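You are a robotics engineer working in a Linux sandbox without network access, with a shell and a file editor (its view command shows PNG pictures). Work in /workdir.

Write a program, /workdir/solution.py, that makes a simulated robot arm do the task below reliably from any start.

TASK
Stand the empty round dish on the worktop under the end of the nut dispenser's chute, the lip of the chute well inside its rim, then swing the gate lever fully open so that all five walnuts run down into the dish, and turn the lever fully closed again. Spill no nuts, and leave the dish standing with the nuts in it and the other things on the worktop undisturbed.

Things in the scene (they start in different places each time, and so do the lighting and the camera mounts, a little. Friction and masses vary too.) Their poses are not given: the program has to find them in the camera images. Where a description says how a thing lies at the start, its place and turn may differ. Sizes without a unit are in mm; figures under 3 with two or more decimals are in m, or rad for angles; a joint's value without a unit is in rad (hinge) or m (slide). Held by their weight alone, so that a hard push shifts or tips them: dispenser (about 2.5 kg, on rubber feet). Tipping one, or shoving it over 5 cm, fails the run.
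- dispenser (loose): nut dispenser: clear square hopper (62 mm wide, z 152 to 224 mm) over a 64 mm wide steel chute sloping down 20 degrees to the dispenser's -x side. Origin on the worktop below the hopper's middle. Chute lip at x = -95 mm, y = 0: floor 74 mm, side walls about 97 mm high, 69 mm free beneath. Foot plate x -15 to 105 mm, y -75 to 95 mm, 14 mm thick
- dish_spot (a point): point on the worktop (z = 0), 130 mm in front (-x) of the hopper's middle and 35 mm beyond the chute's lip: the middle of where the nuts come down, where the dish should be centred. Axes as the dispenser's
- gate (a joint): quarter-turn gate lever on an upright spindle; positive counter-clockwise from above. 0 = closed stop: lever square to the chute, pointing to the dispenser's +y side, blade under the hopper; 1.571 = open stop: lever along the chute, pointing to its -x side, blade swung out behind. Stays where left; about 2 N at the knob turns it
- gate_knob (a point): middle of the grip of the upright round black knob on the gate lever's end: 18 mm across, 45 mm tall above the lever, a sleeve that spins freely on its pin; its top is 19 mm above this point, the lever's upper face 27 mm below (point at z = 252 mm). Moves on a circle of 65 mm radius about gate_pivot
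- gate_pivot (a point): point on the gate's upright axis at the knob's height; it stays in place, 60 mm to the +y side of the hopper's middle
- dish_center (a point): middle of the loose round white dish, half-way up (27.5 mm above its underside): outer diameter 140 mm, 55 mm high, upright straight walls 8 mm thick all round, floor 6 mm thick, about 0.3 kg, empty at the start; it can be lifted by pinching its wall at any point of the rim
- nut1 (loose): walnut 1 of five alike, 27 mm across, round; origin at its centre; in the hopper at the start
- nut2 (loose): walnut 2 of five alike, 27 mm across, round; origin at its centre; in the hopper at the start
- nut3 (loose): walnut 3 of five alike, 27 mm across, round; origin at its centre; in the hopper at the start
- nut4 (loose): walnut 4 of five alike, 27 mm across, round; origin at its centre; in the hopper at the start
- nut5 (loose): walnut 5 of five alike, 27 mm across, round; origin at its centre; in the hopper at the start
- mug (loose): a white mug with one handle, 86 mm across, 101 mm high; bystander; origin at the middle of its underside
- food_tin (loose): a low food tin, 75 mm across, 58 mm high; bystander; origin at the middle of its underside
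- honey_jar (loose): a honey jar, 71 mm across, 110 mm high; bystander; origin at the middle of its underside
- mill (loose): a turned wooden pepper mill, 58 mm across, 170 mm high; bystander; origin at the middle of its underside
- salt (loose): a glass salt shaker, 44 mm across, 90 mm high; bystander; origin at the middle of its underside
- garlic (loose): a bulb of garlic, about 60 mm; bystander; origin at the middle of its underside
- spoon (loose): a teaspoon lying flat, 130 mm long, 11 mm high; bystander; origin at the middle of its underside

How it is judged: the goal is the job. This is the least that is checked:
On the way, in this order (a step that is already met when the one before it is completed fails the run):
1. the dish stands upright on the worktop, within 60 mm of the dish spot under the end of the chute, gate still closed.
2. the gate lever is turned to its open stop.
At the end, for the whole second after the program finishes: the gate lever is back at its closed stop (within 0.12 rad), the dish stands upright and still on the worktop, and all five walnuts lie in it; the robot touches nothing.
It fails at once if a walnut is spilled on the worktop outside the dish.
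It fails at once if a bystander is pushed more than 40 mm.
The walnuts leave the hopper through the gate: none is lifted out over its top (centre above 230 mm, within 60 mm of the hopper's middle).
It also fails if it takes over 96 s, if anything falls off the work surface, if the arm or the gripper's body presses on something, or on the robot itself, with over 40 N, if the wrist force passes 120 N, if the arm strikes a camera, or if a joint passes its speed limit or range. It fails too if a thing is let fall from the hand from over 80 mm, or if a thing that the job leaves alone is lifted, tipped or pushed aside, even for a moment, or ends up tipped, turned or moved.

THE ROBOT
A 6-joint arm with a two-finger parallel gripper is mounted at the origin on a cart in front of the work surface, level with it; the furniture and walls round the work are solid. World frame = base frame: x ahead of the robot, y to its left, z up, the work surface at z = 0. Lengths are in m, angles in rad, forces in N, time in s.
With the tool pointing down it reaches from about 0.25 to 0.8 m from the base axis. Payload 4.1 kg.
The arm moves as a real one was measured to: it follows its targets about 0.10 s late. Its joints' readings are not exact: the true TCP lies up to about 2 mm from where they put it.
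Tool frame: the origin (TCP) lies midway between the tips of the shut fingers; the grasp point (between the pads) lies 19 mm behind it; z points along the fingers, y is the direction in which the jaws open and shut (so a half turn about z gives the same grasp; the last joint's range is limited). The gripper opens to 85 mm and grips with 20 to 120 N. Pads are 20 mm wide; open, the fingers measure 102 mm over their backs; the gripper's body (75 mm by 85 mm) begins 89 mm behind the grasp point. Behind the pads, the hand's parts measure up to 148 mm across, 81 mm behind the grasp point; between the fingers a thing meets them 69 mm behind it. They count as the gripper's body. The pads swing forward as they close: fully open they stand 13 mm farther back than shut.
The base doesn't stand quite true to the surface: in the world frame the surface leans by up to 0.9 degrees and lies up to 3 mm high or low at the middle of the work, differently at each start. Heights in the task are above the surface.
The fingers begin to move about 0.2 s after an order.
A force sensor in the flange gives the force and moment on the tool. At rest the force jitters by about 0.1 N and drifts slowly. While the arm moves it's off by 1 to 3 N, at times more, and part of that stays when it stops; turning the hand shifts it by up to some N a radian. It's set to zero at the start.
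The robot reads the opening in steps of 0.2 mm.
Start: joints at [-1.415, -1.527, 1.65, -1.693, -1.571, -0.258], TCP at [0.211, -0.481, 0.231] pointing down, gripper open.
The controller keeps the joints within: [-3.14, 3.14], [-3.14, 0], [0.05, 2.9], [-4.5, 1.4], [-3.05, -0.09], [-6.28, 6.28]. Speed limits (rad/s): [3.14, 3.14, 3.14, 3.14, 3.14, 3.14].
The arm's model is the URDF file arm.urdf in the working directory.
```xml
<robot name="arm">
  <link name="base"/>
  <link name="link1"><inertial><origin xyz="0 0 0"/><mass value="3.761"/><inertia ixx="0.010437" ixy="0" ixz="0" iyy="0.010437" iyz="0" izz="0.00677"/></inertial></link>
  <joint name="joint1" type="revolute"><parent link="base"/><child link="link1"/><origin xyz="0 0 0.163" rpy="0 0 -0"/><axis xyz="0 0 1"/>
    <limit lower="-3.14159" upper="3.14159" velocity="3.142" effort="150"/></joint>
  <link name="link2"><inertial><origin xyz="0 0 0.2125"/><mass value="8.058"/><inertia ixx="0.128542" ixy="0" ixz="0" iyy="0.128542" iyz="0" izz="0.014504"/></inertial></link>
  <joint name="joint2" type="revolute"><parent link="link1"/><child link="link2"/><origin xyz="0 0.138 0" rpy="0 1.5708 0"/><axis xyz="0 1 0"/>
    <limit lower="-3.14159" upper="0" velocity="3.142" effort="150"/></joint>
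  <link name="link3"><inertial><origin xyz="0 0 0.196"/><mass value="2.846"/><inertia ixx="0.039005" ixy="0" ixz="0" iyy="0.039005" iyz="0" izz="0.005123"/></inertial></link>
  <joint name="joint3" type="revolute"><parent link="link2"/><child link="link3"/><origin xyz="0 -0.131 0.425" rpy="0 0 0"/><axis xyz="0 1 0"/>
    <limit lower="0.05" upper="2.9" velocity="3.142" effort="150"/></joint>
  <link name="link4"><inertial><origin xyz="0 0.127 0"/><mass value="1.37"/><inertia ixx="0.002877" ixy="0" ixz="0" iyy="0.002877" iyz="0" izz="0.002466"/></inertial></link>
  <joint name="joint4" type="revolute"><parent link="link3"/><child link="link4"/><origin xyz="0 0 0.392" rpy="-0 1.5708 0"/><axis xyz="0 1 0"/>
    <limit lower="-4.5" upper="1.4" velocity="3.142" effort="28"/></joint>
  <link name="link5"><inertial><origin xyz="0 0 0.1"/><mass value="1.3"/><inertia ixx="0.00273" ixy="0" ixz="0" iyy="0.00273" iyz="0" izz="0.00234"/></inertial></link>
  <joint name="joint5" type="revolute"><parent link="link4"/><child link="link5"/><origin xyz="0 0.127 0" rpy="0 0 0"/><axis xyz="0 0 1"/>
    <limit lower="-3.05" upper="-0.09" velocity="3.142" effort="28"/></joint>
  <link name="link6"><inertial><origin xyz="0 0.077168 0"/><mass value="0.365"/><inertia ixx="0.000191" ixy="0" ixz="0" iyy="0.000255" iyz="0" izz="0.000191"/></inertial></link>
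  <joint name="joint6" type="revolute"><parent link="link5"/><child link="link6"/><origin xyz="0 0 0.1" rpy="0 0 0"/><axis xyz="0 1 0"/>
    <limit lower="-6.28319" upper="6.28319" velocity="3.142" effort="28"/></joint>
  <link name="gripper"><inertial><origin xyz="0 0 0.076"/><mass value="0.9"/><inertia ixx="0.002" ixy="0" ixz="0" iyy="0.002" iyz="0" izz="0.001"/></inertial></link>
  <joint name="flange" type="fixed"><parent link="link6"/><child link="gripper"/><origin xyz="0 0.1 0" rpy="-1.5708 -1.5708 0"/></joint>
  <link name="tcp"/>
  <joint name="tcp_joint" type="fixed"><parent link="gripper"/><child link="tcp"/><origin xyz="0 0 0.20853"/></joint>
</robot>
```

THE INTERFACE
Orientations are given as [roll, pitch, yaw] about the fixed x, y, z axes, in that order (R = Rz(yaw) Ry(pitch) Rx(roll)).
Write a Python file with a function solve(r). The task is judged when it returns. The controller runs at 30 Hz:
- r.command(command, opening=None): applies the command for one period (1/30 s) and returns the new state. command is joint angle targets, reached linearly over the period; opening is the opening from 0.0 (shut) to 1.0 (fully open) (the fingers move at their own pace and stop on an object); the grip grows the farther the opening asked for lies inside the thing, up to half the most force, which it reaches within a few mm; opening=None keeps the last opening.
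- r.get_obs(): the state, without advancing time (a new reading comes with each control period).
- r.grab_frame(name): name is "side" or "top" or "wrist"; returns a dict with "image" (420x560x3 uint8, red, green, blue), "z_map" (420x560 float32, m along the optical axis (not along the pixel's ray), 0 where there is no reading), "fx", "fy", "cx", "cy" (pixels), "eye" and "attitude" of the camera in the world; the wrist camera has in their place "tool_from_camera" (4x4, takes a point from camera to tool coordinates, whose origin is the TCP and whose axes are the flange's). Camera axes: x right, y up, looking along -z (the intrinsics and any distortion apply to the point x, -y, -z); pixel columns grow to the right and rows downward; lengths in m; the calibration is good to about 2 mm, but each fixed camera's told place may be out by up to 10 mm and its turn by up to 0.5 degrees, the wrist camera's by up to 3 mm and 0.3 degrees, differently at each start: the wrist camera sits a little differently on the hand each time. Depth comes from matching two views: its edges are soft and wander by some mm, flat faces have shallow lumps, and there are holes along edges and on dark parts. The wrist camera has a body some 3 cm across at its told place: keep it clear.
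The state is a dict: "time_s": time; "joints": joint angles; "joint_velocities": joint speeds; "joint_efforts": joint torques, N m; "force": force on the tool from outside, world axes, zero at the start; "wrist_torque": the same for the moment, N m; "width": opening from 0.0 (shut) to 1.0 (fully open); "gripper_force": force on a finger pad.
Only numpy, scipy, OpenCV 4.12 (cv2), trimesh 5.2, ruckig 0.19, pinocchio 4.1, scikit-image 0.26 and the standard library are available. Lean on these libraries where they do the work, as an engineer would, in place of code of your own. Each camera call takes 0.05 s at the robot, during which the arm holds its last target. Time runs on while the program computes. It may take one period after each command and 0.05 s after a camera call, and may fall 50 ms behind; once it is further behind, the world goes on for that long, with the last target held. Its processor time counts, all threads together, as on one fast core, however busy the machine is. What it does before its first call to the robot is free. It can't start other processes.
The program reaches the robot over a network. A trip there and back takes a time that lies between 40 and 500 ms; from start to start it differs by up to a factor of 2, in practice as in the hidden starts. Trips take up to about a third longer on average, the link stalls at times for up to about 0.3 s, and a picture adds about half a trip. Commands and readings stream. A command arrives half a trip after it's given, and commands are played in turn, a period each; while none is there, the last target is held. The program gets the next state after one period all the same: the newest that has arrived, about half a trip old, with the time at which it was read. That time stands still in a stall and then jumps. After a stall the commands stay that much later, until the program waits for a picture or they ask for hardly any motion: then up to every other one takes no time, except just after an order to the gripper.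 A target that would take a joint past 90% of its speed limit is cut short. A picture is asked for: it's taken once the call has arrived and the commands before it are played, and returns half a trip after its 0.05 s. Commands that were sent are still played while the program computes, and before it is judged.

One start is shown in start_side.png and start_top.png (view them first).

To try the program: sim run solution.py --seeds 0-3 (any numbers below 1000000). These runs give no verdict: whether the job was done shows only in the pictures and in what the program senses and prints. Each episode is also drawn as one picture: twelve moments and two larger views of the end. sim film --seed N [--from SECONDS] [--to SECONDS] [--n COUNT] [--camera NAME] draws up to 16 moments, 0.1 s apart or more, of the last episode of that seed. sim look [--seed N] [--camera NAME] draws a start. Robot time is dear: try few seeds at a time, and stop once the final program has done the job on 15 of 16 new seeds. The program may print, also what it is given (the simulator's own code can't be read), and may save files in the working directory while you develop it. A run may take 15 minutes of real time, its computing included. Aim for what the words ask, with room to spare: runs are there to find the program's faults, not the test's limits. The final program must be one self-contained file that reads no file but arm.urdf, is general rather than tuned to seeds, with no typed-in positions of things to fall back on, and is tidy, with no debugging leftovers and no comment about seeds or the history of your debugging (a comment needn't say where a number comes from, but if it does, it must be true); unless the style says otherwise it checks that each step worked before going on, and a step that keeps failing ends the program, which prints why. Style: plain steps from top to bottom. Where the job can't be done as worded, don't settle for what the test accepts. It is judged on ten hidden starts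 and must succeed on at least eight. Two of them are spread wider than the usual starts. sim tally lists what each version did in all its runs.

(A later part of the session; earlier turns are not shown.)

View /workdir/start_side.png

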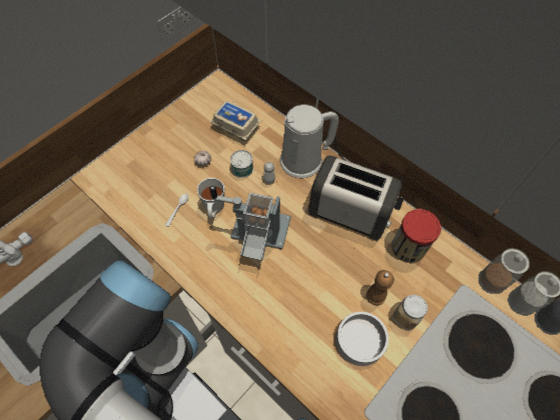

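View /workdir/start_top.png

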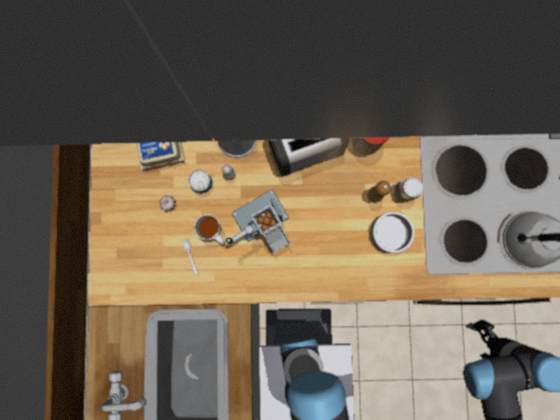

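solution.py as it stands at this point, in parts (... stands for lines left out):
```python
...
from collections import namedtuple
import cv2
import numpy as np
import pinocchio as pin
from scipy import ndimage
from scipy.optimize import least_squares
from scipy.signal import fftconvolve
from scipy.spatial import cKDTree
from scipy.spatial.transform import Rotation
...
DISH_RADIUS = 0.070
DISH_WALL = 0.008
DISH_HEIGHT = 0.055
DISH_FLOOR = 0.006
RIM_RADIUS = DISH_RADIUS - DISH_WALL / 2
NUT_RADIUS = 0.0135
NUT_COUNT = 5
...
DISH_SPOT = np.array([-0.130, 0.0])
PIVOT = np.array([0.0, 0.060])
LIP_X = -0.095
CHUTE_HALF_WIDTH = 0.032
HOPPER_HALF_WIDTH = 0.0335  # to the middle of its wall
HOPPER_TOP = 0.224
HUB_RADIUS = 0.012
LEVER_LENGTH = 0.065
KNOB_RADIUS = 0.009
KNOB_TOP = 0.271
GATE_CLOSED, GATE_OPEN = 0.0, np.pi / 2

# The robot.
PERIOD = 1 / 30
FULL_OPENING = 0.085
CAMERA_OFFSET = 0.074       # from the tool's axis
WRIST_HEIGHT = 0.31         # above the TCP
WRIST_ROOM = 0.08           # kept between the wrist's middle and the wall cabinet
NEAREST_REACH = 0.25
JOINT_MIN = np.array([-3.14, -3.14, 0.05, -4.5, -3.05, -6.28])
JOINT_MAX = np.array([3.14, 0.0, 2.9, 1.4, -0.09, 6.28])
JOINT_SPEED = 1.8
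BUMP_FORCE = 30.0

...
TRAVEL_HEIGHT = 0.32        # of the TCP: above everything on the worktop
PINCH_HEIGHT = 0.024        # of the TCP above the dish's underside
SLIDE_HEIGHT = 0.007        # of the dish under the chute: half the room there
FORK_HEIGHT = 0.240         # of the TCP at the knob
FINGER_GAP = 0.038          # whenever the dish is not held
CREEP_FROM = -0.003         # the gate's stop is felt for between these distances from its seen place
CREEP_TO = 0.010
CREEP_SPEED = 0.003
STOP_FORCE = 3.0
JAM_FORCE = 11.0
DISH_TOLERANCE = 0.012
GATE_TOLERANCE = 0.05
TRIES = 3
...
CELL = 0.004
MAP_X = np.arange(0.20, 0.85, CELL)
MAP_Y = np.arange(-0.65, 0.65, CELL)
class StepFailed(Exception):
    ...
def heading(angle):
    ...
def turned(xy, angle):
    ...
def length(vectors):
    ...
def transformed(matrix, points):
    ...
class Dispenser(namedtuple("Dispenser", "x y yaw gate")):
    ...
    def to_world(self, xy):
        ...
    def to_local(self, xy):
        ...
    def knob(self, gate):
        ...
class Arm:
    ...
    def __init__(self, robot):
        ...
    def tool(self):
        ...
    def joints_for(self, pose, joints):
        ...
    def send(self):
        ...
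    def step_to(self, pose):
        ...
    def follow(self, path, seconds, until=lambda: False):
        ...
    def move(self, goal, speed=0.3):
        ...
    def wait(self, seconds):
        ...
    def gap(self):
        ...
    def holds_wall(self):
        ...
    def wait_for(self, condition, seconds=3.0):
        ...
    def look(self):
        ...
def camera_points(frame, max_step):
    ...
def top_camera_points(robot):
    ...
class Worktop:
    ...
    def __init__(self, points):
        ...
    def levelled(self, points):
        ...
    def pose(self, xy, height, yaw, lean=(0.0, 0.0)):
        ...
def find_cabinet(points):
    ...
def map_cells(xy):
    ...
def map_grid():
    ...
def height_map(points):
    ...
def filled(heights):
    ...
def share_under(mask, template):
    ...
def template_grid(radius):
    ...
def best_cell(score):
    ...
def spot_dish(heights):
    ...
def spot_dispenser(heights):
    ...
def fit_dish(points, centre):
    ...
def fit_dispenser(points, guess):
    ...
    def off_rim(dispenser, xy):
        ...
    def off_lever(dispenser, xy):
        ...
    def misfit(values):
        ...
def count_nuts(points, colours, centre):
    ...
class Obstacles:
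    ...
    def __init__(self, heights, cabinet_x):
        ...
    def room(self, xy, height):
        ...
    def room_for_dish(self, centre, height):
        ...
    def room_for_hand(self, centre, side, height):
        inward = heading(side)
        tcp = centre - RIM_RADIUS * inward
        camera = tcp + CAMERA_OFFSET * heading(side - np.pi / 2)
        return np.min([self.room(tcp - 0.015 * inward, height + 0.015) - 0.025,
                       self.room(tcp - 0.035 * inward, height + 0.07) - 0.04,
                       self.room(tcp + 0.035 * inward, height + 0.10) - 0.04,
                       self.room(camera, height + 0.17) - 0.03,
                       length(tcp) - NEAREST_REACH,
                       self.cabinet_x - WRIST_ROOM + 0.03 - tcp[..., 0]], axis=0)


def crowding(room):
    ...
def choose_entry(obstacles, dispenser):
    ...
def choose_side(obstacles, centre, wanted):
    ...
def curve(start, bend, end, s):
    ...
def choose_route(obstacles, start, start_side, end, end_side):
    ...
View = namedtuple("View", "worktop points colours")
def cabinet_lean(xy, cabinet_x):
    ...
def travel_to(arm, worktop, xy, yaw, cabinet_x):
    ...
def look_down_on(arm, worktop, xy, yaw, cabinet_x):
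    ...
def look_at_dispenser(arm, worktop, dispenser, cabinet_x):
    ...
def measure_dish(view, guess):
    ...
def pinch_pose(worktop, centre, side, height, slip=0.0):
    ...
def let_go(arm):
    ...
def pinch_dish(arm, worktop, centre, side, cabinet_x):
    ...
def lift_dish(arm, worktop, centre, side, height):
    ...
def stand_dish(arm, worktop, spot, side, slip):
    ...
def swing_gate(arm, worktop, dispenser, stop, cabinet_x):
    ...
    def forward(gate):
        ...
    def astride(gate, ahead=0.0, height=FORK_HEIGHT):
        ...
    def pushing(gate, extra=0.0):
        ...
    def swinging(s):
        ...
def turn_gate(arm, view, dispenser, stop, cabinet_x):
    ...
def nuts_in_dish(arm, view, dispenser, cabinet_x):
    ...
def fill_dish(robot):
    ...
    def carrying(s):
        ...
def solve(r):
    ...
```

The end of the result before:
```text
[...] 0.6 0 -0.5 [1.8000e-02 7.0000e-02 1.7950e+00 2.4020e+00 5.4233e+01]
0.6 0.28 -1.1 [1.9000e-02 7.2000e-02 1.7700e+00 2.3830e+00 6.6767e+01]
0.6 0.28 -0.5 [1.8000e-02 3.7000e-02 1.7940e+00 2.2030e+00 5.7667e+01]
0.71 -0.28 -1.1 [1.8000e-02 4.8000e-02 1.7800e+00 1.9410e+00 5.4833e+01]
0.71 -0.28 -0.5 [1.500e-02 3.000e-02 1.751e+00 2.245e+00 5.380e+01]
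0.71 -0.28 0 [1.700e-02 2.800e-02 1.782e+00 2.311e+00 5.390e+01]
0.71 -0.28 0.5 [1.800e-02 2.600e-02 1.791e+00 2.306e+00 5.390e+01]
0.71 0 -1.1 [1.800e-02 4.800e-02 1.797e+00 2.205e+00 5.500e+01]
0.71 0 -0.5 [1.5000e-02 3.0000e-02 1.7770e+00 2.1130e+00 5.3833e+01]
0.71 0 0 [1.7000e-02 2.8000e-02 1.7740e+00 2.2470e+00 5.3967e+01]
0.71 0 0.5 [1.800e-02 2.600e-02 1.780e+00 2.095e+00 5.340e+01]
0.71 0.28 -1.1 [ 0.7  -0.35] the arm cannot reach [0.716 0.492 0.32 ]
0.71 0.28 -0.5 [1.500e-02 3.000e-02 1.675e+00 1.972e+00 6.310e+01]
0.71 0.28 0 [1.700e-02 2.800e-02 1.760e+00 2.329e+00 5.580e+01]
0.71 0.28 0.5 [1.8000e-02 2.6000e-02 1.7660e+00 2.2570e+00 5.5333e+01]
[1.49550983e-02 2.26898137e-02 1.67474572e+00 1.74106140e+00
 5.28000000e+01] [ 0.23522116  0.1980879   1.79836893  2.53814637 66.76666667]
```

```bash
cd /workdir; sed -i 's/^WRIST_ROOM = 0.08 /WRIST_ROOM = 0.09 /; s/self.cabinet_x - WRIST_ROOM + 0.03 - tcp/self.cabinet_x - 0.05 - tcp/' solution.py; sed -n '1,200p;/^# -* the steps/,$p' solution.py; awk 'length>115' solution.py; sim run solution.py --seeds 100-103
```

```text
"""Stand the dish under the nut dispenser's chute, open the gate, and close it again.

A pose is [x, y, z, yaw, lean_x, lean_y]: the place of the TCP, the heading of the tool's x axis
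(the camera's side) and the way the hand leans from upright. Units are m, rad, N and s.
"""
from collections import namedtuple

import cv2
import numpy as np
import pinocchio as pin
from scipy import ndimage
from scipy.optimize import least_squares
from scipy.signal import fftconvolve
from scipy.spatial import cKDTree
from scipy.spatial.transform import Rotation

# The dish and the nuts.
DISH_RADIUS = 0.070
DISH_WALL = 0.008
DISH_HEIGHT = 0.055
DISH_FLOOR = 0.006
RIM_RADIUS = DISH_RADIUS - DISH_WALL / 2
NUT_RADIUS = 0.0135
NUT_COUNT = 5

# The dispenser, in its own axes.
DISH_SPOT = np.array([-0.130, 0.0])
PIVOT = np.array([0.0, 0.060])
LIP_X = -0.095
CHUTE_HALF_WIDTH = 0.032
HOPPER_HALF_WIDTH = 0.0335  # to the middle of its wall
HOPPER_TOP = 0.224
HUB_RADIUS = 0.012
LEVER_LENGTH = 0.065
KNOB_RADIUS = 0.009
KNOB_TOP = 0.271
GATE_CLOSED, GATE_OPEN = 0.0, np.pi / 2

# The robot.
PERIOD = 1 / 30
FULL_OPENING = 0.085
CAMERA_OFFSET = 0.074       # from the tool's axis
WRIST_HEIGHT = 0.31         # above the TCP
WRIST_ROOM = 0.09           # kept between the wrist's middle and the wall cabinet
NEAREST_REACH = 0.25
JOINT_MIN = np.array([-3.14, -3.14, 0.05, -4.5, -3.05, -6.28])
JOINT_MAX = np.array([3.14, 0.0, 2.9, 1.4, -0.09, 6.28])
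JOINT_SPEED = 1.8
BUMP_FORCE = 30.0

# How the job is done.
TRAVEL_HEIGHT = 0.32        # of the TCP: above everything on the worktop
PINCH_HEIGHT = 0.024        # of the TCP above the dish's underside
SLIDE_HEIGHT = 0.007        # of the dish under the chute: half the room there
FORK_HEIGHT = 0.240         # of the TCP at the knob
FINGER_GAP = 0.038          # whenever the dish is not held
CREEP_FROM = -0.003         # the gate's stop is felt for between these distances from its seen place
CREEP_TO = 0.010
CREEP_SPEED = 0.003
STOP_FORCE = 3.0
JAM_FORCE = 11.0
DISH_TOLERANCE = 0.012
GATE_TOLERANCE = 0.05
TRIES = 3

# The height map: cell size and the coordinates of its cells, which cover the arm's reach.
CELL = 0.004
MAP_X = np.arange(0.20, 0.85, CELL)
MAP_Y = np.arange(-0.65, 0.65, CELL)


class StepFailed(Exception):
    """A step did not work, and the job cannot go on."""


def heading(angle):
    return np.stack([np.cos(angle), np.sin(angle)], axis=-1)


def turned(xy, angle):
    c, s = np.cos(angle), np.sin(angle)
    return np.asarray(xy) @ np.array([[c, s], [-s, c]])


def length(vectors):
    return np.linalg.norm(vectors, axis=-1)


def transformed(matrix, points):
    return points @ matrix[:3, :3].T + matrix[:3, 3]


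class Dispenser(namedtuple("Dispenser", "x y yaw gate")):
    """Where the dispenser stands and the angle of its gate."""

    def to_world(self, xy):
        return turned(xy, self.yaw) + [self.x, self.y]

    def to_local(self, xy):
        return turned(np.asarray(xy) - [self.x, self.y], -self.yaw)

    def knob(self, gate):
        return self.to_world(PIVOT + LEVER_LENGTH * heading(gate + np.pi / 2))


# ---------------------------------------------------------------- moving

class Arm:
    """Smooth tool paths, streamed as joint targets while the wrist force is watched."""

    def __init__(self, robot):
        self.robot = robot
        self.model = pin.buildModelFromUrdf("arm.urdf")
        self.data = self.model.createData()
        self.tcp = self.model.getFrameId("tcp")
        self.state = robot.get_obs()
        self.joints = np.array(self.state["joints"])
        self.gap_wanted = FINGER_GAP
        tool = self.tool()
        self.pose = np.r_[tool[:3, 3], np.arctan2(tool[1, 0], tool[0, 0]), 0.0, 0.0]

    def tool(self):
        """The tool's frame at the last joint target."""
        pin.framesForwardKinematics(self.model, self.data, self.joints)
        return self.data.oMf[self.tcp].homogeneous.copy()

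    def joints_for(self, pose, joints):
        attitude = (pin.exp3(np.array([-pose[5], pose[4], 0.0]))
                    @ pin.rpy.rpyToMatrix(np.pi, 0.0, pose[3]))
        goal = pin.SE3(attitude, np.array(pose[:3]))
        for _ in range(20):
            pin.framesForwardKinematics(self.model, self.data, joints)
            error = pin.log6(self.data.oMf[self.tcp].actInv(goal)).vector
            if length(error) < 1e-6 and np.all((JOINT_MIN < joints) & (joints < JOINT_MAX)):
                return joints
            jacobian = pin.computeFrameJacobian(self.model, self.data, joints, self.tcp)
            joints = joints + np.linalg.solve(jacobian, error)
        raise StepFailed(f"the arm cannot reach {np.round(pose[:3], 3)}")

    def send(self):
        self.state = self.robot.command(self.joints, self.gap_wanted / FULL_OPENING)

    def step_to(self, pose):
        """Give one period's target; a bump sends the arm back to where it was felt."""
        self.joints, self.pose = self.joints_for(pose, self.joints), pose
        self.send()
        if length(self.state["force"]) > BUMP_FORCE:
            for joints in np.linspace(self.joints, self.state["joints"], 15):
                self.joints = joints
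                self.send()
            raise StepFailed(f"the hand bumped into something near {np.round(pose[:3], 3)}")

    def follow(self, path, seconds, until=lambda: False):
        """Run along path(s), s from 0 to 1, starting and stopping gently; returns the s reached."""
        joints, steepest = self.joints, 0.0
        for s in np.linspace(0, 1, 21)[1:]:
            previous, joints = joints, self.joints_for(path(s), joints)
            steepest = max(steepest, 20 * np.abs(joints - previous).max())
        seconds = max(seconds, 1.875 * steepest / JOINT_SPEED)
        for t in np.linspace(0, 1, int(seconds / PERIOD) + 2)[1:]:
            s = t ** 3 * (10 - 15 * t + 6 * t ** 2)
            self.step_to(path(s))
            if until():
                return s
        return 1.0

    def move(self, goal, speed=0.3):
        start = self.pose
        self.follow(lambda s: start + s * (goal - start), 0.4 + length(goal[:3] - start[:3]) / speed)

    def wait(self, seconds):
        for _ in range(round(seconds / PERIOD)):
            self.send()

    def gap(self):
        return self.state["width"] * FULL_OPENING

    def holds_wall(self):
        return DISH_WALL / 4 < self.gap() < 2 * DISH_WALL

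    def wait_for(self, condition, seconds=3.0):
        for _ in range(round(seconds / PERIOD)):
            self.send()
            if condition():
                return True
        return False

    def look(self):
        """Points and their colours from the wrist camera, without the hand itself."""
        self.wait(0.3)
        frame = self.robot.grab_frame("wrist")
        self.state = self.robot.get_obs()
        points, colours = camera_points(frame, max_step=0.012)
        points = transformed(frame["tool_from_camera"], points)
        hand = (points[:, 2] < 0.005) & (np.abs(points[:, 0]) < 0.045) & (np.abs(points[:, 1]) < 0.085)
        hand &= (points[:, 2] < -0.04) | (np.abs(points[:, 0]) < 0.02)
        return transformed(self.tool(), points[~hand]), colours[~hand]


# ---------------------------------------------------------------- seeing
# ---------------------------------------------------------------- the steps

View = namedtuple("View", "worktop points colours")


def cabinet_lean(xy, cabinet_x):
    """The lean towards the robot that keeps the wrist short of the cabinet with the TCP over xy."""
    return np.array([-np.arcsin(max(xy[0] + WRIST_ROOM - cabinet_x, 0.0) / WRIST_HEIGHT), 0.0])


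def travel_to(arm, worktop, xy, yaw, cabinet_x):
    """Rise to travel height, then bring the TCP over xy."""
    if arm.pose[2] < KNOB_TOP + 0.02:
        arm.move(np.r_[arm.pose[:2], TRAVEL_HEIGHT, arm.pose[3], cabinet_lean(arm.pose, cabinet_x)])
    arm.move(worktop.pose(xy, TRAVEL_HEIGHT, yaw, cabinet_lean(xy, cabinet_x)))


def look_down_on(arm, worktop, xy, yaw, cabinet_x):
    """Put the wrist camera over xy, or as near as the arm folds, and take a picture."""
    tcp = xy - CAMERA_OFFSET * heading(yaw)
    travel_to(arm, worktop, tcp * max(1.0, (NEAREST_REACH + 0.04) / length(tcp)), yaw, cabinet_x)
    points, colours = arm.look()
    worktop = Worktop(points)
    return View(worktop, worktop.levelled(points), colours)


def look_at_dispenser(arm, worktop, dispenser, cabinet_x):
    """A view of the dish spot, the hopper and the lever, and the dispenser as found in it."""
    over = dispenser.to_world(DISH_SPOT + [0.0, 0.045])
    view = look_down_on(arm, worktop, over, dispenser.yaw - np.pi / 2, cabinet_x)
    return view, fit_dispenser(view.points, dispenser)


def measure_dish(view, guess):
    centre = fit_dish(view.points, guess)
    if centre is None:
        raise StepFailed("the dish is not standing where it should be")
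    return centre


def pinch_pose(worktop, centre, side, height, slip=0.0):
    """The hand's pose for a dish at this centre and height; slip is the dish's shift across the pads."""
    tcp = centre - turned([RIM_RADIUS, slip], side)
    return worktop.pose(tcp, height + PINCH_HEIGHT, side - np.pi / 2)


def let_go(arm):
    arm.gap_wanted = FINGER_GAP
    if not arm.wait_for(lambda: arm.gap() > FINGER_GAP - 0.008):
        raise StepFailed("the fingers do not open")


def pinch_dish(arm, worktop, centre, side, cabinet_x):
    """Come down astride the dish's wall and close on it; says whether the wall is held."""
    travel_to(arm, worktop, centre - RIM_RADIUS * heading(side), side - np.pi / 2, cabinet_x)
    arm.move(pinch_pose(worktop, centre, side, DISH_HEIGHT))
    arm.move(pinch_pose(worktop, centre, side, 0.0), speed=0.08)
    arm.gap_wanted = 0.0
    arm.wait_for(lambda: arm.gap() < 2 * DISH_WALL)
    arm.wait(0.5)
    return arm.holds_wall()


def lift_dish(arm, worktop, centre, side, height):
    """Lift the pinched dish, see that it came along, and return its shift across the pads."""
    arm.move(pinch_pose(worktop, centre, side, height), speed=0.1)
    points, _ = arm.look()
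    held = fit_dish(worktop.levelled(points) - [0.0, 0.0, height], centre)
    if held is None:
        arm.move(pinch_pose(worktop, centre, side, 0.0), speed=0.03)
        return None
    return turned(held - centre, -side)[1]


def stand_dish(arm, worktop, spot, side, slip):
    """Slide the dish, held just clear of the worktop, to the spot, stand it there and let go."""
    arm.move(pinch_pose(worktop, spot, side, SLIDE_HEIGHT, slip), speed=0.05)
    arm.move(pinch_pose(worktop, spot, side, 0.001, slip), speed=0.01)
    let_go(arm)
    arm.move(pinch_pose(worktop, spot, side, DISH_HEIGHT, slip), speed=0.12)


def swing_gate(arm, worktop, dispenser, stop, cabinet_x):
    """Lower the parted fingers over the knob and push it round to the stop with one pad.

    The knob is left free to roll across the pad, so an error in the arc does not drag the dispenser.
    """
    way = 1.0 if stop == GATE_OPEN else -1.0
    lean = min((cabinet_lean(dispenser.knob(gate), cabinet_x) for gate in np.linspace(GATE_CLOSED, GATE_OPEN, 7)),
               key=lambda lean: lean[0])
    half_overlap = (KNOB_TOP - FORK_HEIGHT) / 2

    def forward(gate):
        return -way * heading(dispenser.yaw + gate)

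    def astride(gate, ahead=0.0, height=FORK_HEIGHT):
        xy = dispenser.knob(gate) - half_overlap * lean + ahead * forward(gate)
        return worktop.pose(xy, height, dispenser.yaw + gate - np.pi / 2, lean)

    def pushing(gate, extra=0.0):
        slack = FINGER_GAP / 2 - KNOB_RADIUS - half_overlap * abs(lean @ forward(gate))
        return astride(gate, slack + extra)

    def swinging(s):
        return dispenser.gate + s * (stop - dispenser.gate)

    arm.move(astride(dispenser.gate, height=TRAVEL_HEIGHT))
    arm.move(astride(dispenser.gate), speed=0.07)
    arm.move(pushing(dispenser.gate, CREEP_FROM), speed=0.02)
    free = arm.state["force"]
    reached = arm.follow(lambda s: pushing(swinging(s), CREEP_FROM), 1.0 + 2.5 * abs(stop - dispenser.gate),
                         until=lambda: length(arm.state["force"] - free) > JAM_FORCE)
    if reached < 1.0:
        # Jammed: the force is read late, so ease back a little before leaving.
        end = swinging(reached) - 0.15 * way
    else:
        # Creep on until the stop is felt.
        end = stop
        arm.wait_for(lambda: np.abs(arm.state["joints"] - arm.joints).max() < 0.003)
        turning = arm.state["force"]
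        for extra in np.arange(CREEP_FROM, CREEP_TO, CREEP_SPEED * PERIOD):
            arm.step_to(pushing(stop, extra))
            if (turning - arm.state["force"])[:2] @ forward(stop) > STOP_FORCE:
                break
    arm.move(astride(end), speed=0.03)
    arm.move(astride(end, height=TRAVEL_HEIGHT), speed=0.12)


def turn_gate(arm, view, dispenser, stop, cabinet_x):
    """Swing the gate until the camera shows it at the stop; returns that view and the dispenser."""
    for _ in range(TRIES):
        swing_gate(arm, view.worktop, dispenser, stop, cabinet_x)
        view, dispenser = look_at_dispenser(arm, view.worktop, dispenser, cabinet_x)
        if abs(np.clip(dispenser.gate, GATE_CLOSED, GATE_OPEN) - stop) < GATE_TOLERANCE:
            return view, dispenser
    raise StepFailed(f"the gate stays at {dispenser.gate:.2f} rad, short of its stop at {stop:.2f}")


def nuts_in_dish(arm, view, dispenser, cabinet_x):
    """Count the nuts; if some are missing, look again from the front, where the chute hides less."""
    spot = dispenser.to_world(DISH_SPOT)
    nuts = count_nuts(view.points, view.colours, measure_dish(view, spot))
    if nuts < NUT_COUNT:
        over = dispenser.to_world(DISH_SPOT + [-0.14, 0.0])
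        view = look_down_on(arm, view.worktop, over, dispenser.yaw - np.pi / 2, cabinet_x)
        nuts = max(nuts, count_nuts(view.points, view.colours, measure_dish(view, spot)))
    return nuts


def fill_dish(robot):
    arm = Arm(robot)

    # 1. Find the things roughly, from above.
    survey = top_camera_points(robot)
    cabinet_x = find_cabinet(survey)
    worktop = Worktop(survey)
    survey = worktop.levelled(survey)
    heights = filled(height_map(survey))
    rough_dish, rough_dispenser = spot_dish(heights), spot_dispenser(heights)

    # 2. Measure the dispenser and the dish closely, and map what stands round them.
    view, dispenser = look_at_dispenser(arm, worktop, rough_dispenser, cabinet_x)
    spot = dispenser.to_world(DISH_SPOT)
    dish_view = look_down_on(arm, view.worktop, rough_dish, -np.pi / 2, cabinet_x)
    dish = measure_dish(dish_view, rough_dish)
    survey[:, :2] += (dish - rough_dish + np.subtract(dispenser[:2], rough_dispenser[:2])) / 2
    heights = filled(height_map(survey))
    heights[heights < 0.02] = 0.0
    heights = np.maximum(heights, filled(height_map(np.r_[view.points, dish_view.points])))
    heights[(length(map_grid() - dish) < DISH_RADIUS + 0.012) & (heights < DISH_HEIGHT + 0.015)] = 0.0
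    obstacles = Obstacles(heights, cabinet_x)
    entry, end_side = choose_entry(obstacles, dispenser)

    # 3. Pick the dish up by its wall.
    for _ in range(TRIES):
        side = choose_side(obstacles, dish, end_side)
        height, bend = choose_route(obstacles, dish, side, entry, end_side)
        if pinch_dish(arm, dish_view.worktop, dish, side, cabinet_x):
            slip = lift_dish(arm, dish_view.worktop, dish, side, 0.04)
            if slip is not None:
                break
        let_go(arm)
        dish_view = look_down_on(arm, dish_view.worktop, dish, -np.pi / 2, cabinet_x)
        dish = measure_dish(dish_view, dish)
    else:
        raise StepFailed("the dish could not be picked up")

    # 4. Carry it to the front of the chute, slide it under and stand it on the spot.
    def carrying(s):
        return pinch_pose(view.worktop, curve(dish, bend, entry, s), side + s * (end_side - side), height, s * slip)

    arm.move(carrying(0.0), speed=0.12)
    arm.follow(carrying, 1.0 + (length(bend - dish) + length(entry - bend)) / 0.15)
    arm.move(pinch_pose(view.worktop, entry, end_side, SLIDE_HEIGHT, slip), speed=0.06)
    if not arm.holds_wall():
        raise StepFailed("the dish slipped out of the fingers")
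    stand_dish(arm, view.worktop, spot, end_side, slip)

    # 5. See that it stands there, and set it right if it does not.
    for tries_left in reversed(range(TRIES)):
        view, dispenser = look_at_dispenser(arm, view.worktop, dispenser, cabinet_x)
        spot = dispenser.to_world(DISH_SPOT)
        dish = measure_dish(view, spot)
        if length(dish - spot) < DISH_TOLERANCE:
            break
        if not tries_left or not pinch_dish(arm, view.worktop, dish, end_side, cabinet_x):
            raise StepFailed(f"the dish stands {1000 * length(dish - spot):.0f} mm off the spot")
        arm.move(pinch_pose(view.worktop, dish, end_side, SLIDE_HEIGHT), speed=0.02)
        stand_dish(arm, view.worktop, spot, end_side, 0.0)
    print(f"The dish stands {1000 * length(dish - spot):.1f} mm from the spot.")

    # 6. Open the gate and see that the nuts have come down.
    view, dispenser = turn_gate(arm, view, dispenser, GATE_OPEN, cabinet_x)
    nuts = nuts_in_dish(arm, view, dispenser, cabinet_x)
    print(f"The gate is open at {dispenser.gate:.3f} rad, with {nuts} nuts in the dish.")

    # 7. Close the gate, however many nuts came, and finish with the hand clear above the dispenser.
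    view, dispenser = turn_gate(arm, view, dispenser, GATE_CLOSED, cabinet_x)
    print(f"The gate is closed at {dispenser.gate:.3f} rad.")
    if nuts < NUT_COUNT:
        raise StepFailed(f"only {nuts} of the {NUT_COUNT} nuts were seen in the dish")


def solve(r):
    try:
        fill_dish(r)
    except StepFailed as failure:
        print(f"Stopped: {failure}.")
        return pinch_pose(view.worktop, curve(dish, bend, entry, s), side + s * (end_side - side), height, s * slip)
seed 100: ran (55.45 s, 0.37 s of it while the program computed)
  peaks (forces smoothed over 0.04 s; joint_speed as a share of its limit): {'wrist_N': 7.52, 'joint_speed': 0.55}
  printed:
    The dish stands 1.2 mm from the spot.
    The gate is open at 1.614 rad, with 5 nuts in the dish.
    The gate is closed at 0.006 rad.
seed 101: ran (61.18 s, 0.61 s of it while the program computed)
  peaks (forces smoothed over 0.04 s; joint_speed as a share of its limit): {'wrist_N': 7.71, 'joint_speed': 0.55}
  printed:
    The dish stands 3.2 mm from the spot.
    The gate is open at 1.604 rad, with 5 nuts in the dish.
    The gate is closed at -0.013 rad.
seed 102: ran (57.99 s, 0.48 s of it while the program computed)
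  peaks (forces smoothed over 0.04 s; joint_speed as a share of its limit): {'wrist_N': 9.54, 'joint_speed': 0.55}
  printed:
    The dish stands 2.2 mm from the spot.
    The gate is open at 1.599 rad, with 5 nuts in the dish.
    The gate is closed at -0.018 rad.
seed 103: ran (57.67 s, 0.62 s of it while the program computed)
  peaks (forces smoothed over 0.04 s; joint_speed as a share of its limit): {'wrist_N': 7.99, 'joint_speed': 0.56}
  printed:
    The dish stands 2.4 mm from the spot.
    The gate is open at 1.596 rad, with 5 nuts in the dish.
    The gate is closed at -0.018 rad.
seed 100 drawn, picture: /workdir/pics/film_16_100.png
seed 101 drawn, picture: /workdir/pics/film_16_101.png
seed 102 drawn, picture: /workdir/pics/film_16_102.png
seed 103 drawn, picture: /workdir/pics/film_16_103.png
4 run
```

```bash
cd /workdir; sim run solution.py --seeds 104-109 | grep -v drawn; sim run solution.py --seeds 110-115 | grep -v drawn; python -c "
import cv2,glob,numpy as np
T=[]
for s in range(100,116):
    im=cv2.imread(glob.glob(f'pics/film_*_{s}.png')[0])
    a=cv2.resize(im[20:225,60:280],(330,307),interpolation=cv2.INTER_CUBIC);b=cv2.resize(im[470:675,960:1180],(330,307),interpolation=cv2.INTER_CUBIC)
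    t=np.hstack([a,b,im[675:982,60:440]]);cv2.putText(t,str(s),(5,25),0,.8,(0,255,255),2);T.append(t)
for k in(0,1):cv2.imwrite(f'pics/end{k}.png',np.vstack([np.hstack(T[8*k+i:8*k+i+2]) for i in range(0,8,2)]))
"
```

View /workdir/pics/end0.png

View /workdir/pics/end1.png

```text
seed 104: ran (57.74 s, 0.52 s of it while the program computed)
  peaks (forces smoothed over 0.04 s; joint_speed as a share of its limit): {'wrist_N': 9.93, 'joint_speed': 0.56}
  printed:
    The dish stands 2.3 mm from the spot.
    The gate is open at 1.609 rad, with 5 nuts in the dish.
    The gate is closed at -0.012 rad.
seed 105: ran (58.59 s, 0.72 s of it while the program computed)
  peaks (forces smoothed over 0.04 s; joint_speed as a share of its limit): {'wrist_N': 9.58, 'joint_speed': 0.56}
  printed:
    The dish stands 2.4 mm from the spot.
    The gate is open at 1.604 rad, with 5 nuts in the dish.
    The gate is closed at -0.019 rad.
seed 106: ran (56.55 s, 0.55 s of it while the program computed)
  peaks (forces smoothed over 0.04 s; joint_speed as a share of its limit): {'wrist_N': 8.6, 'joint_speed': 0.56}
  printed:
    The dish stands 2.5 mm from the spot.
    The gate is open at 1.605 rad, with 5 nuts in the dish.
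    The gate is closed at -0.002 rad.
seed 107: ran (58.03 s, 0.65 s of it while the program computed)
  peaks (forces smoothed over 0.04 s; joint_speed as a share of its limit): {'wrist_N': 9.08, 'joint_speed': 0.56}
  printed:
    The dish stands 3.2 mm from the spot.
    The gate is open at 1.593 rad, with 5 nuts in the dish.
    The gate is closed at -0.012 rad.
seed 108: ran (56.73 s, 0.47 s of it while the program computed)
  peaks (forces smoothed over 0.04 s; joint_speed as a share of its limit): {'wrist_N': 8.77, 'joint_speed': 0.55}
  printed:
    The dish stands 1.5 mm from the spot.
    The gate is open at 1.605 rad, with 5 nuts in the dish.
    The gate is closed at -0.023 rad.
seed 109: ran (57.35 s, 0.34 s of it while the program computed)
  peaks (forces smoothed over 0.04 s; joint_speed as a share of its limit): {'wrist_N': 9.45, 'joint_speed': 0.56}
  printed:
    The dish stands 3.2 mm from the spot.
    The gate is open at 1.606 rad, with 5 nuts in the dish.
    The gate is closed at -0.022 rad.
6 run
seed 110: ran (58.5 s, 0.84 s of it while the program computed)
  peaks (forces smoothed over 0.04 s; joint_speed as a share of its limit): {'wrist_N': 8.72, 'joint_speed': 0.56}
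  printed:
    The dish stands 3.2 mm from the spot.
    The gate is open at 1.605 rad, with 5 nuts in the dish.
    The gate is closed at -0.020 rad.
seed 111: ran (53.58 s, 0.82 s of it while the program computed)
  peaks (forces smoothed over 0.04 s; joint_speed as a share of its limit): {'wrist_N': 8.69, 'joint_speed': 0.56}
  printed:
    The dish stands 1.1 mm from the spot.
    The gate is open at 1.600 rad, with 5 nuts in the dish.
    The gate is closed at -0.007 rad.
seed 112: ran (61.0 s, 0.73 s of it while the program computed)
  peaks (forces smoothed over 0.04 s; joint_speed as a share of its limit): {'wrist_N': 9.33, 'joint_speed': 0.55}
  printed:
    The dish stands 1.8 mm from the spot.
    The gate is open at 1.601 rad, with 5 nuts in the dish.
    The gate is closed at -0.008 rad.
seed 113: ran (56.54 s, 0.35 s of it while the program computed)
  peaks (forces smoothed over 0.04 s; joint_speed as a share of its limit): {'wrist_N': 9.74, 'joint_speed': 0.55}
  printed:
    The dish stands 1.5 mm from the spot.
    The gate is open at 1.598 rad, with 5 nuts in the dish.
    The gate is closed at -0.001 rad.
seed 114: ran (54.77 s, 0.52 s of it while the program computed)
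  peaks (forces smoothed over 0.04 s; joint_speed as a share of its limit): {'wrist_N': 9.03, 'joint_speed': 0.55}
  printed:
    The dish stands 2.3 mm from the spot.
    The gate is open at 1.604 rad, with 5 nuts in the dish.
    The gate is closed at -0.018 rad.
seed 115: ran (54.63 s, 0.45 s of it while the program computed)
  peaks (forces smoothed over 0.04 s; joint_speed as a share of its limit): {'wrist_N': 8.88, 'joint_speed': 0.56}
  printed:
    The dish stands 2.2 mm from the spot.
    The gate is open at 1.597 rad, with 5 nuts in the dish.
    The gate is closed at -0.001 rad.
6 run
```

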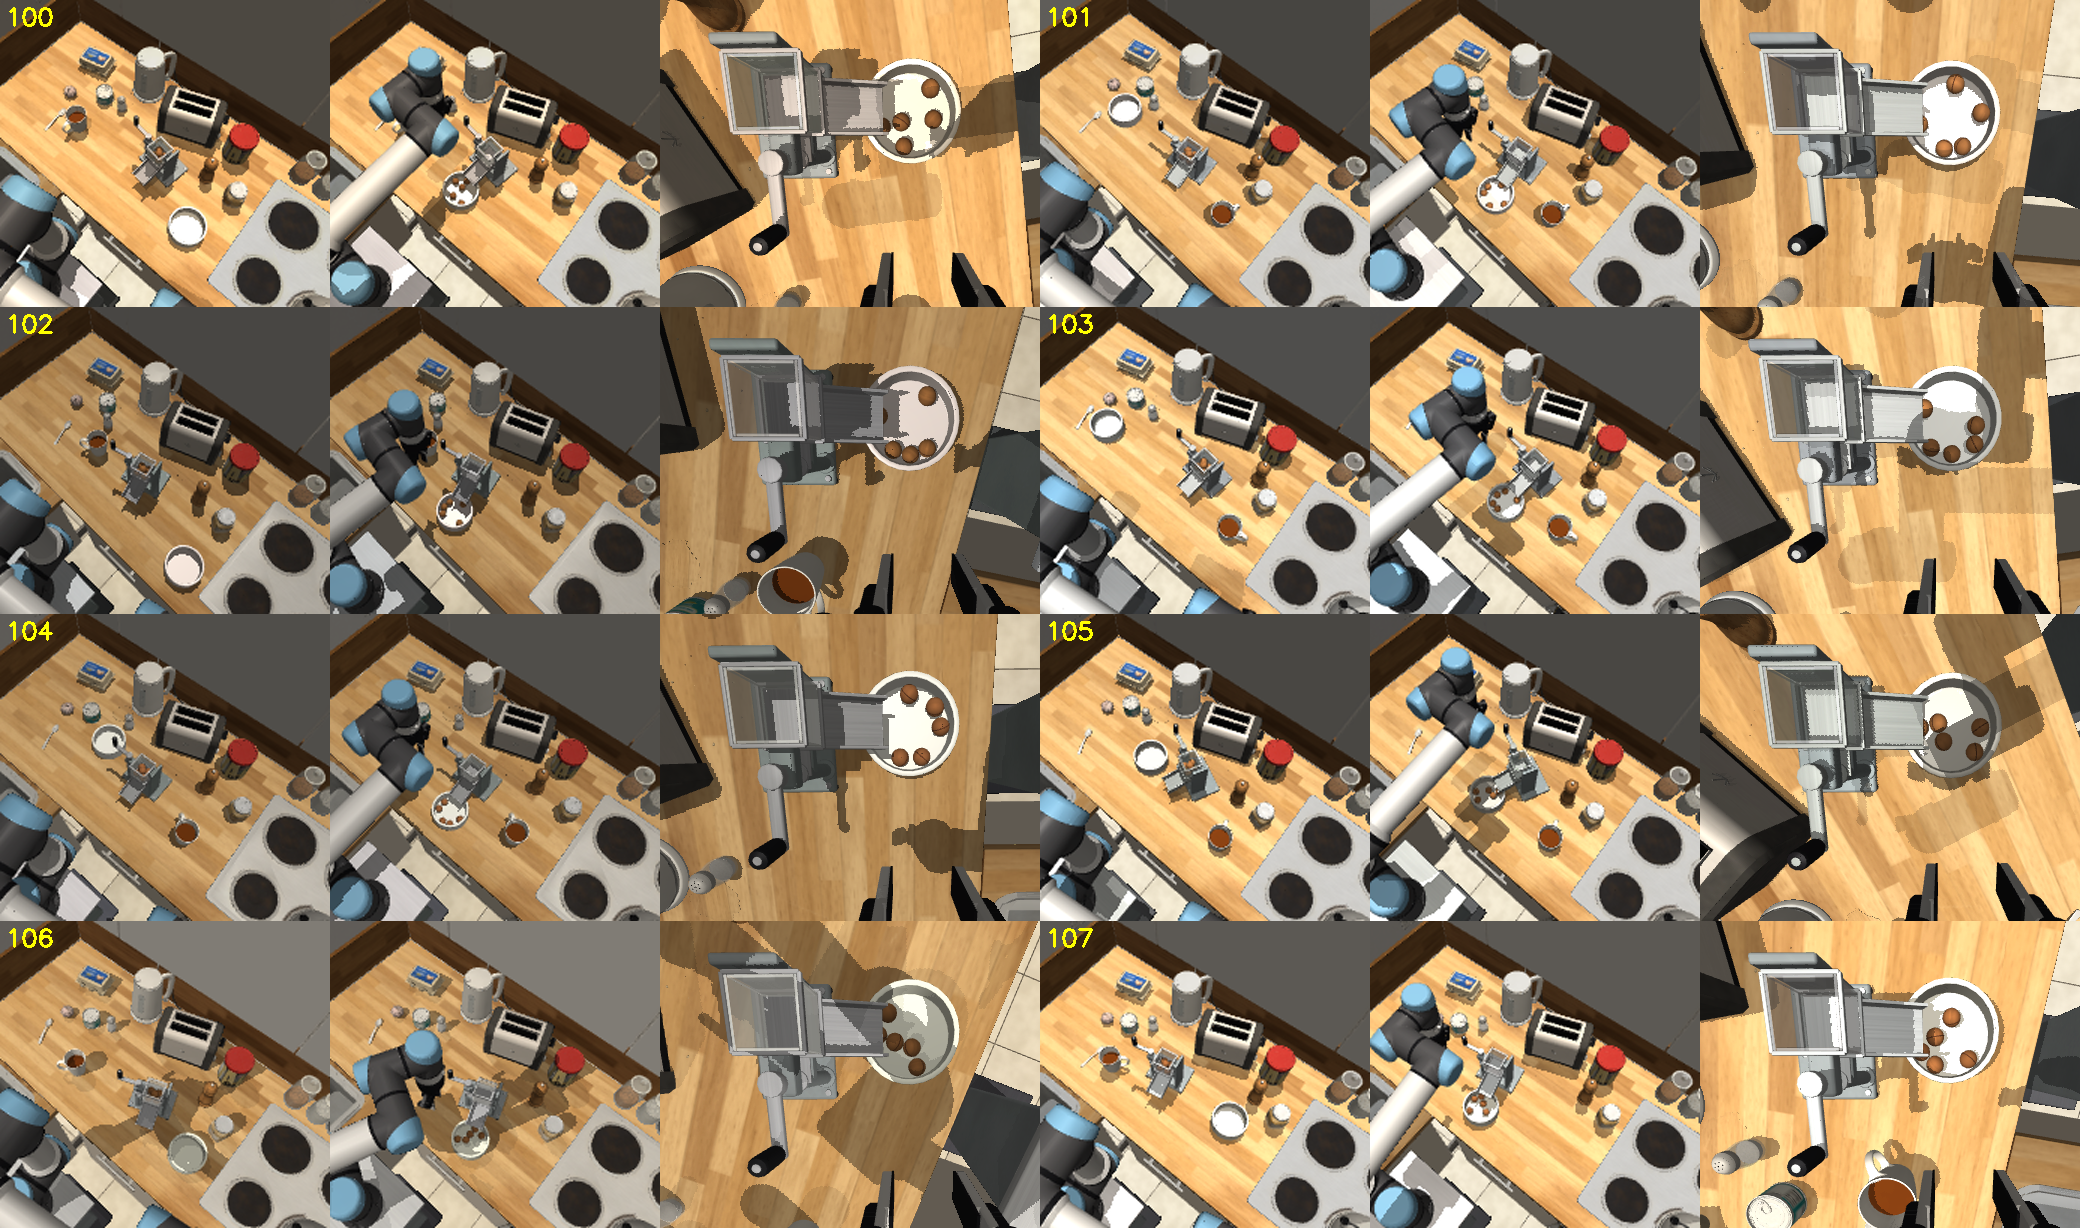

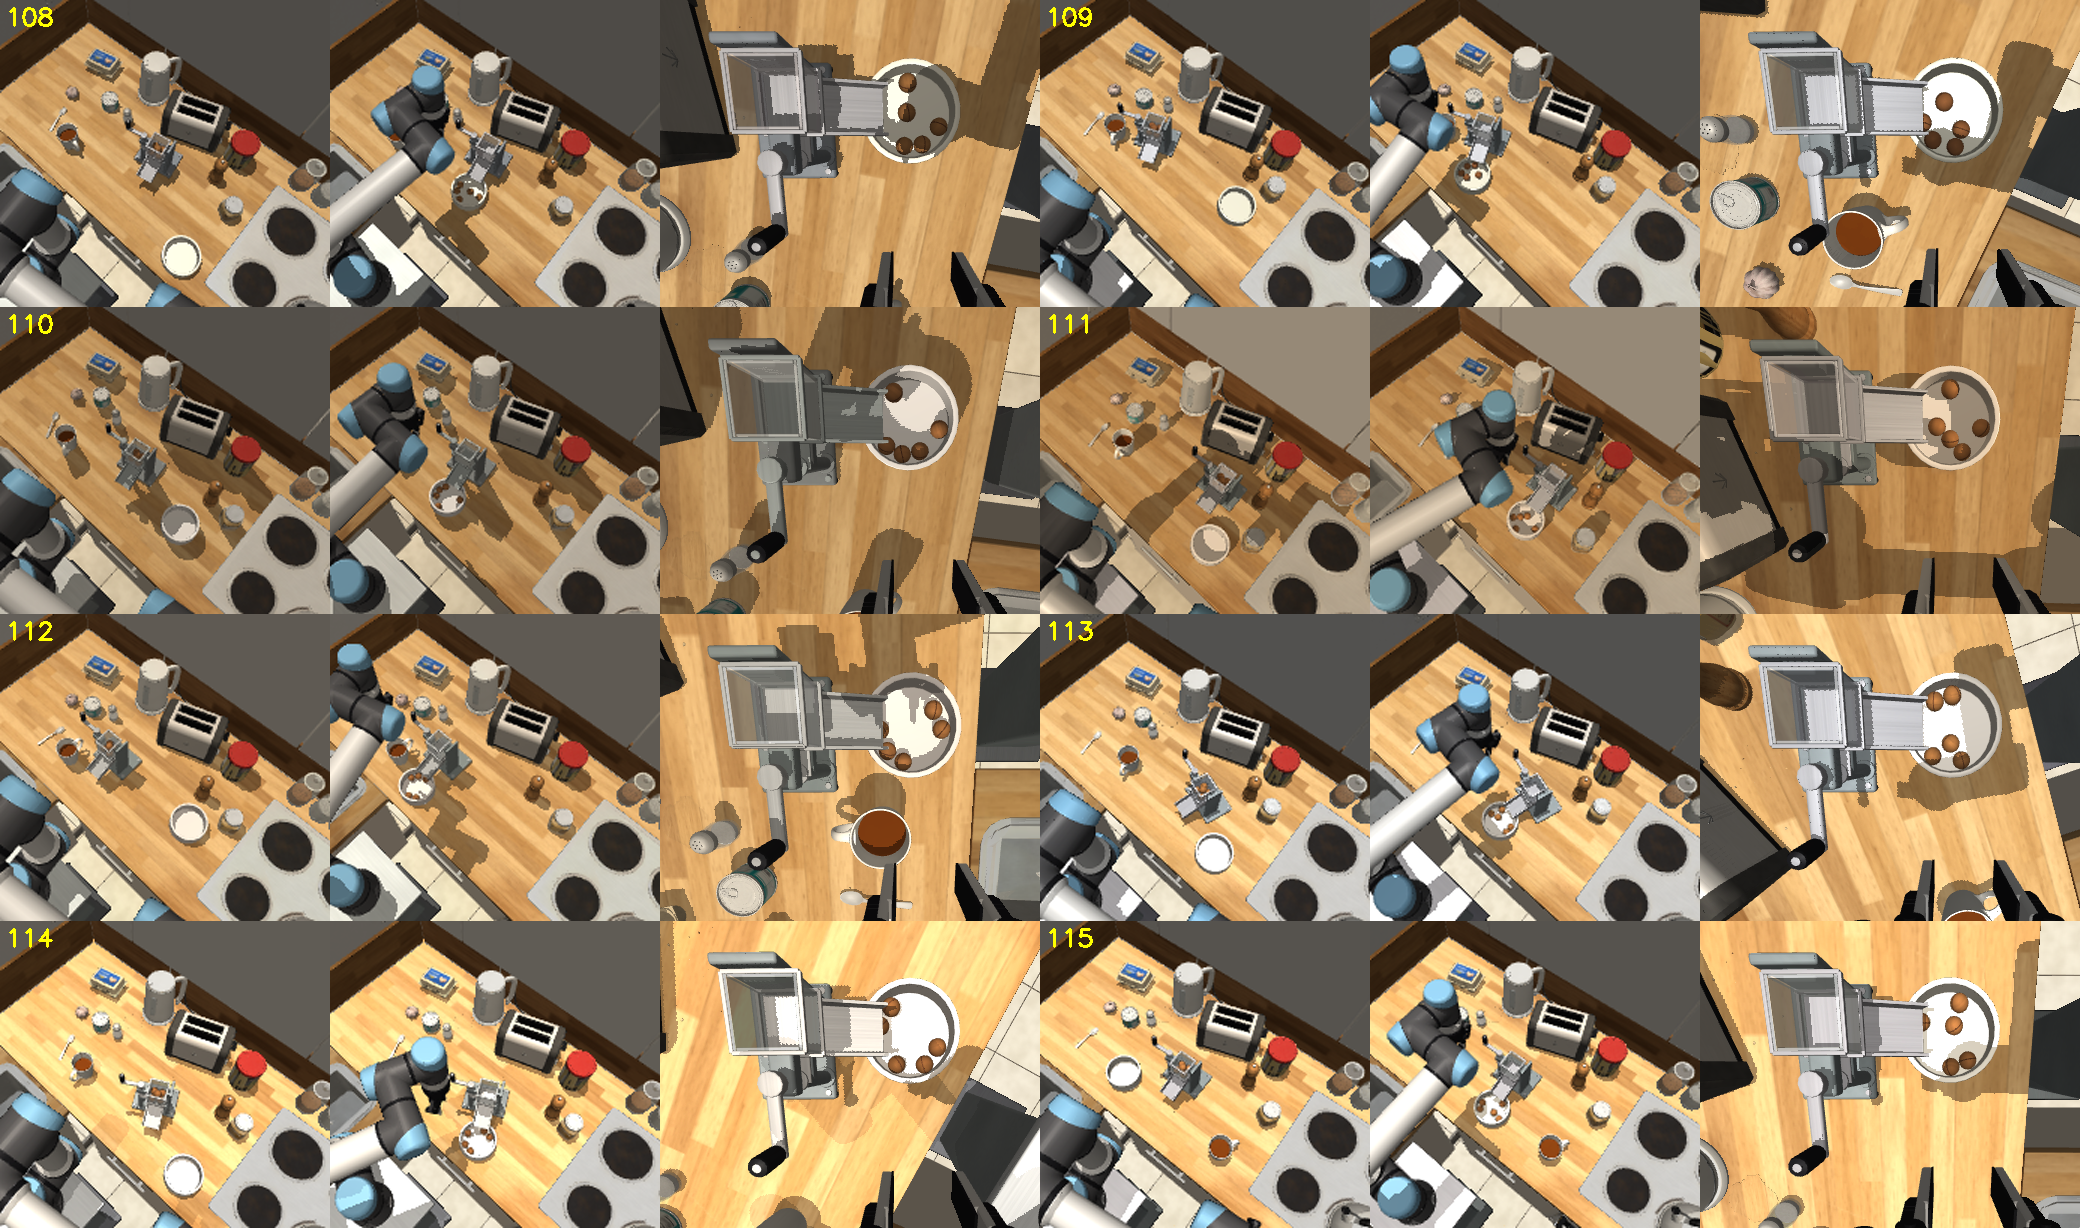

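```bash
cd /workdir; sim tally; rm -rf an*.py t.py t2.py ed.py kin.py cap*.py base.py util.py dbg*.py flt.py data __pycache__; ls; grep -n "open(\|seed\|pickle" solution.py
```

```text
version 1, cap.py: 2 runs, on seeds 0-1; peak wrist force 0 N, highest fall 0 mm, largest shift of a thing to be left alone 0 mm
version 2, cap2.py: 2 runs, on seeds 2-3; peak wrist force 1 N, highest fall 0 mm, largest shift of a thing to be left alone 0 mm
version 3, dbg.py: 1 runs, on seeds 3; peak wrist force 9 N, highest fall 56 mm, largest shift of a thing to be left alone 0 mm
version 4, dbg.py: 4 runs, on seeds 8-11; peak wrist force 8 N, highest fall 53 mm, largest shift of a thing to be left alone 0 mm
version 5, dbg.py: 2 runs, on seeds 12-13; peak wrist force 8 N, highest fall 45 mm, largest shift of a thing to be left alone 0 mm
version 6, flt.py: 1 runs, on seeds 7; peak wrist force 8 N, highest fall 46 mm, largest shift of a thing to be left alone 0 mm
version 7, solution.py as it stands: 16 runs, on seeds 100-115; peak wrist force 10 N, highest fall 55 mm, largest shift of a thing to be left alone 0 mm
arm.urdf
pics
solution.py
start_side.png
start_top.png
```

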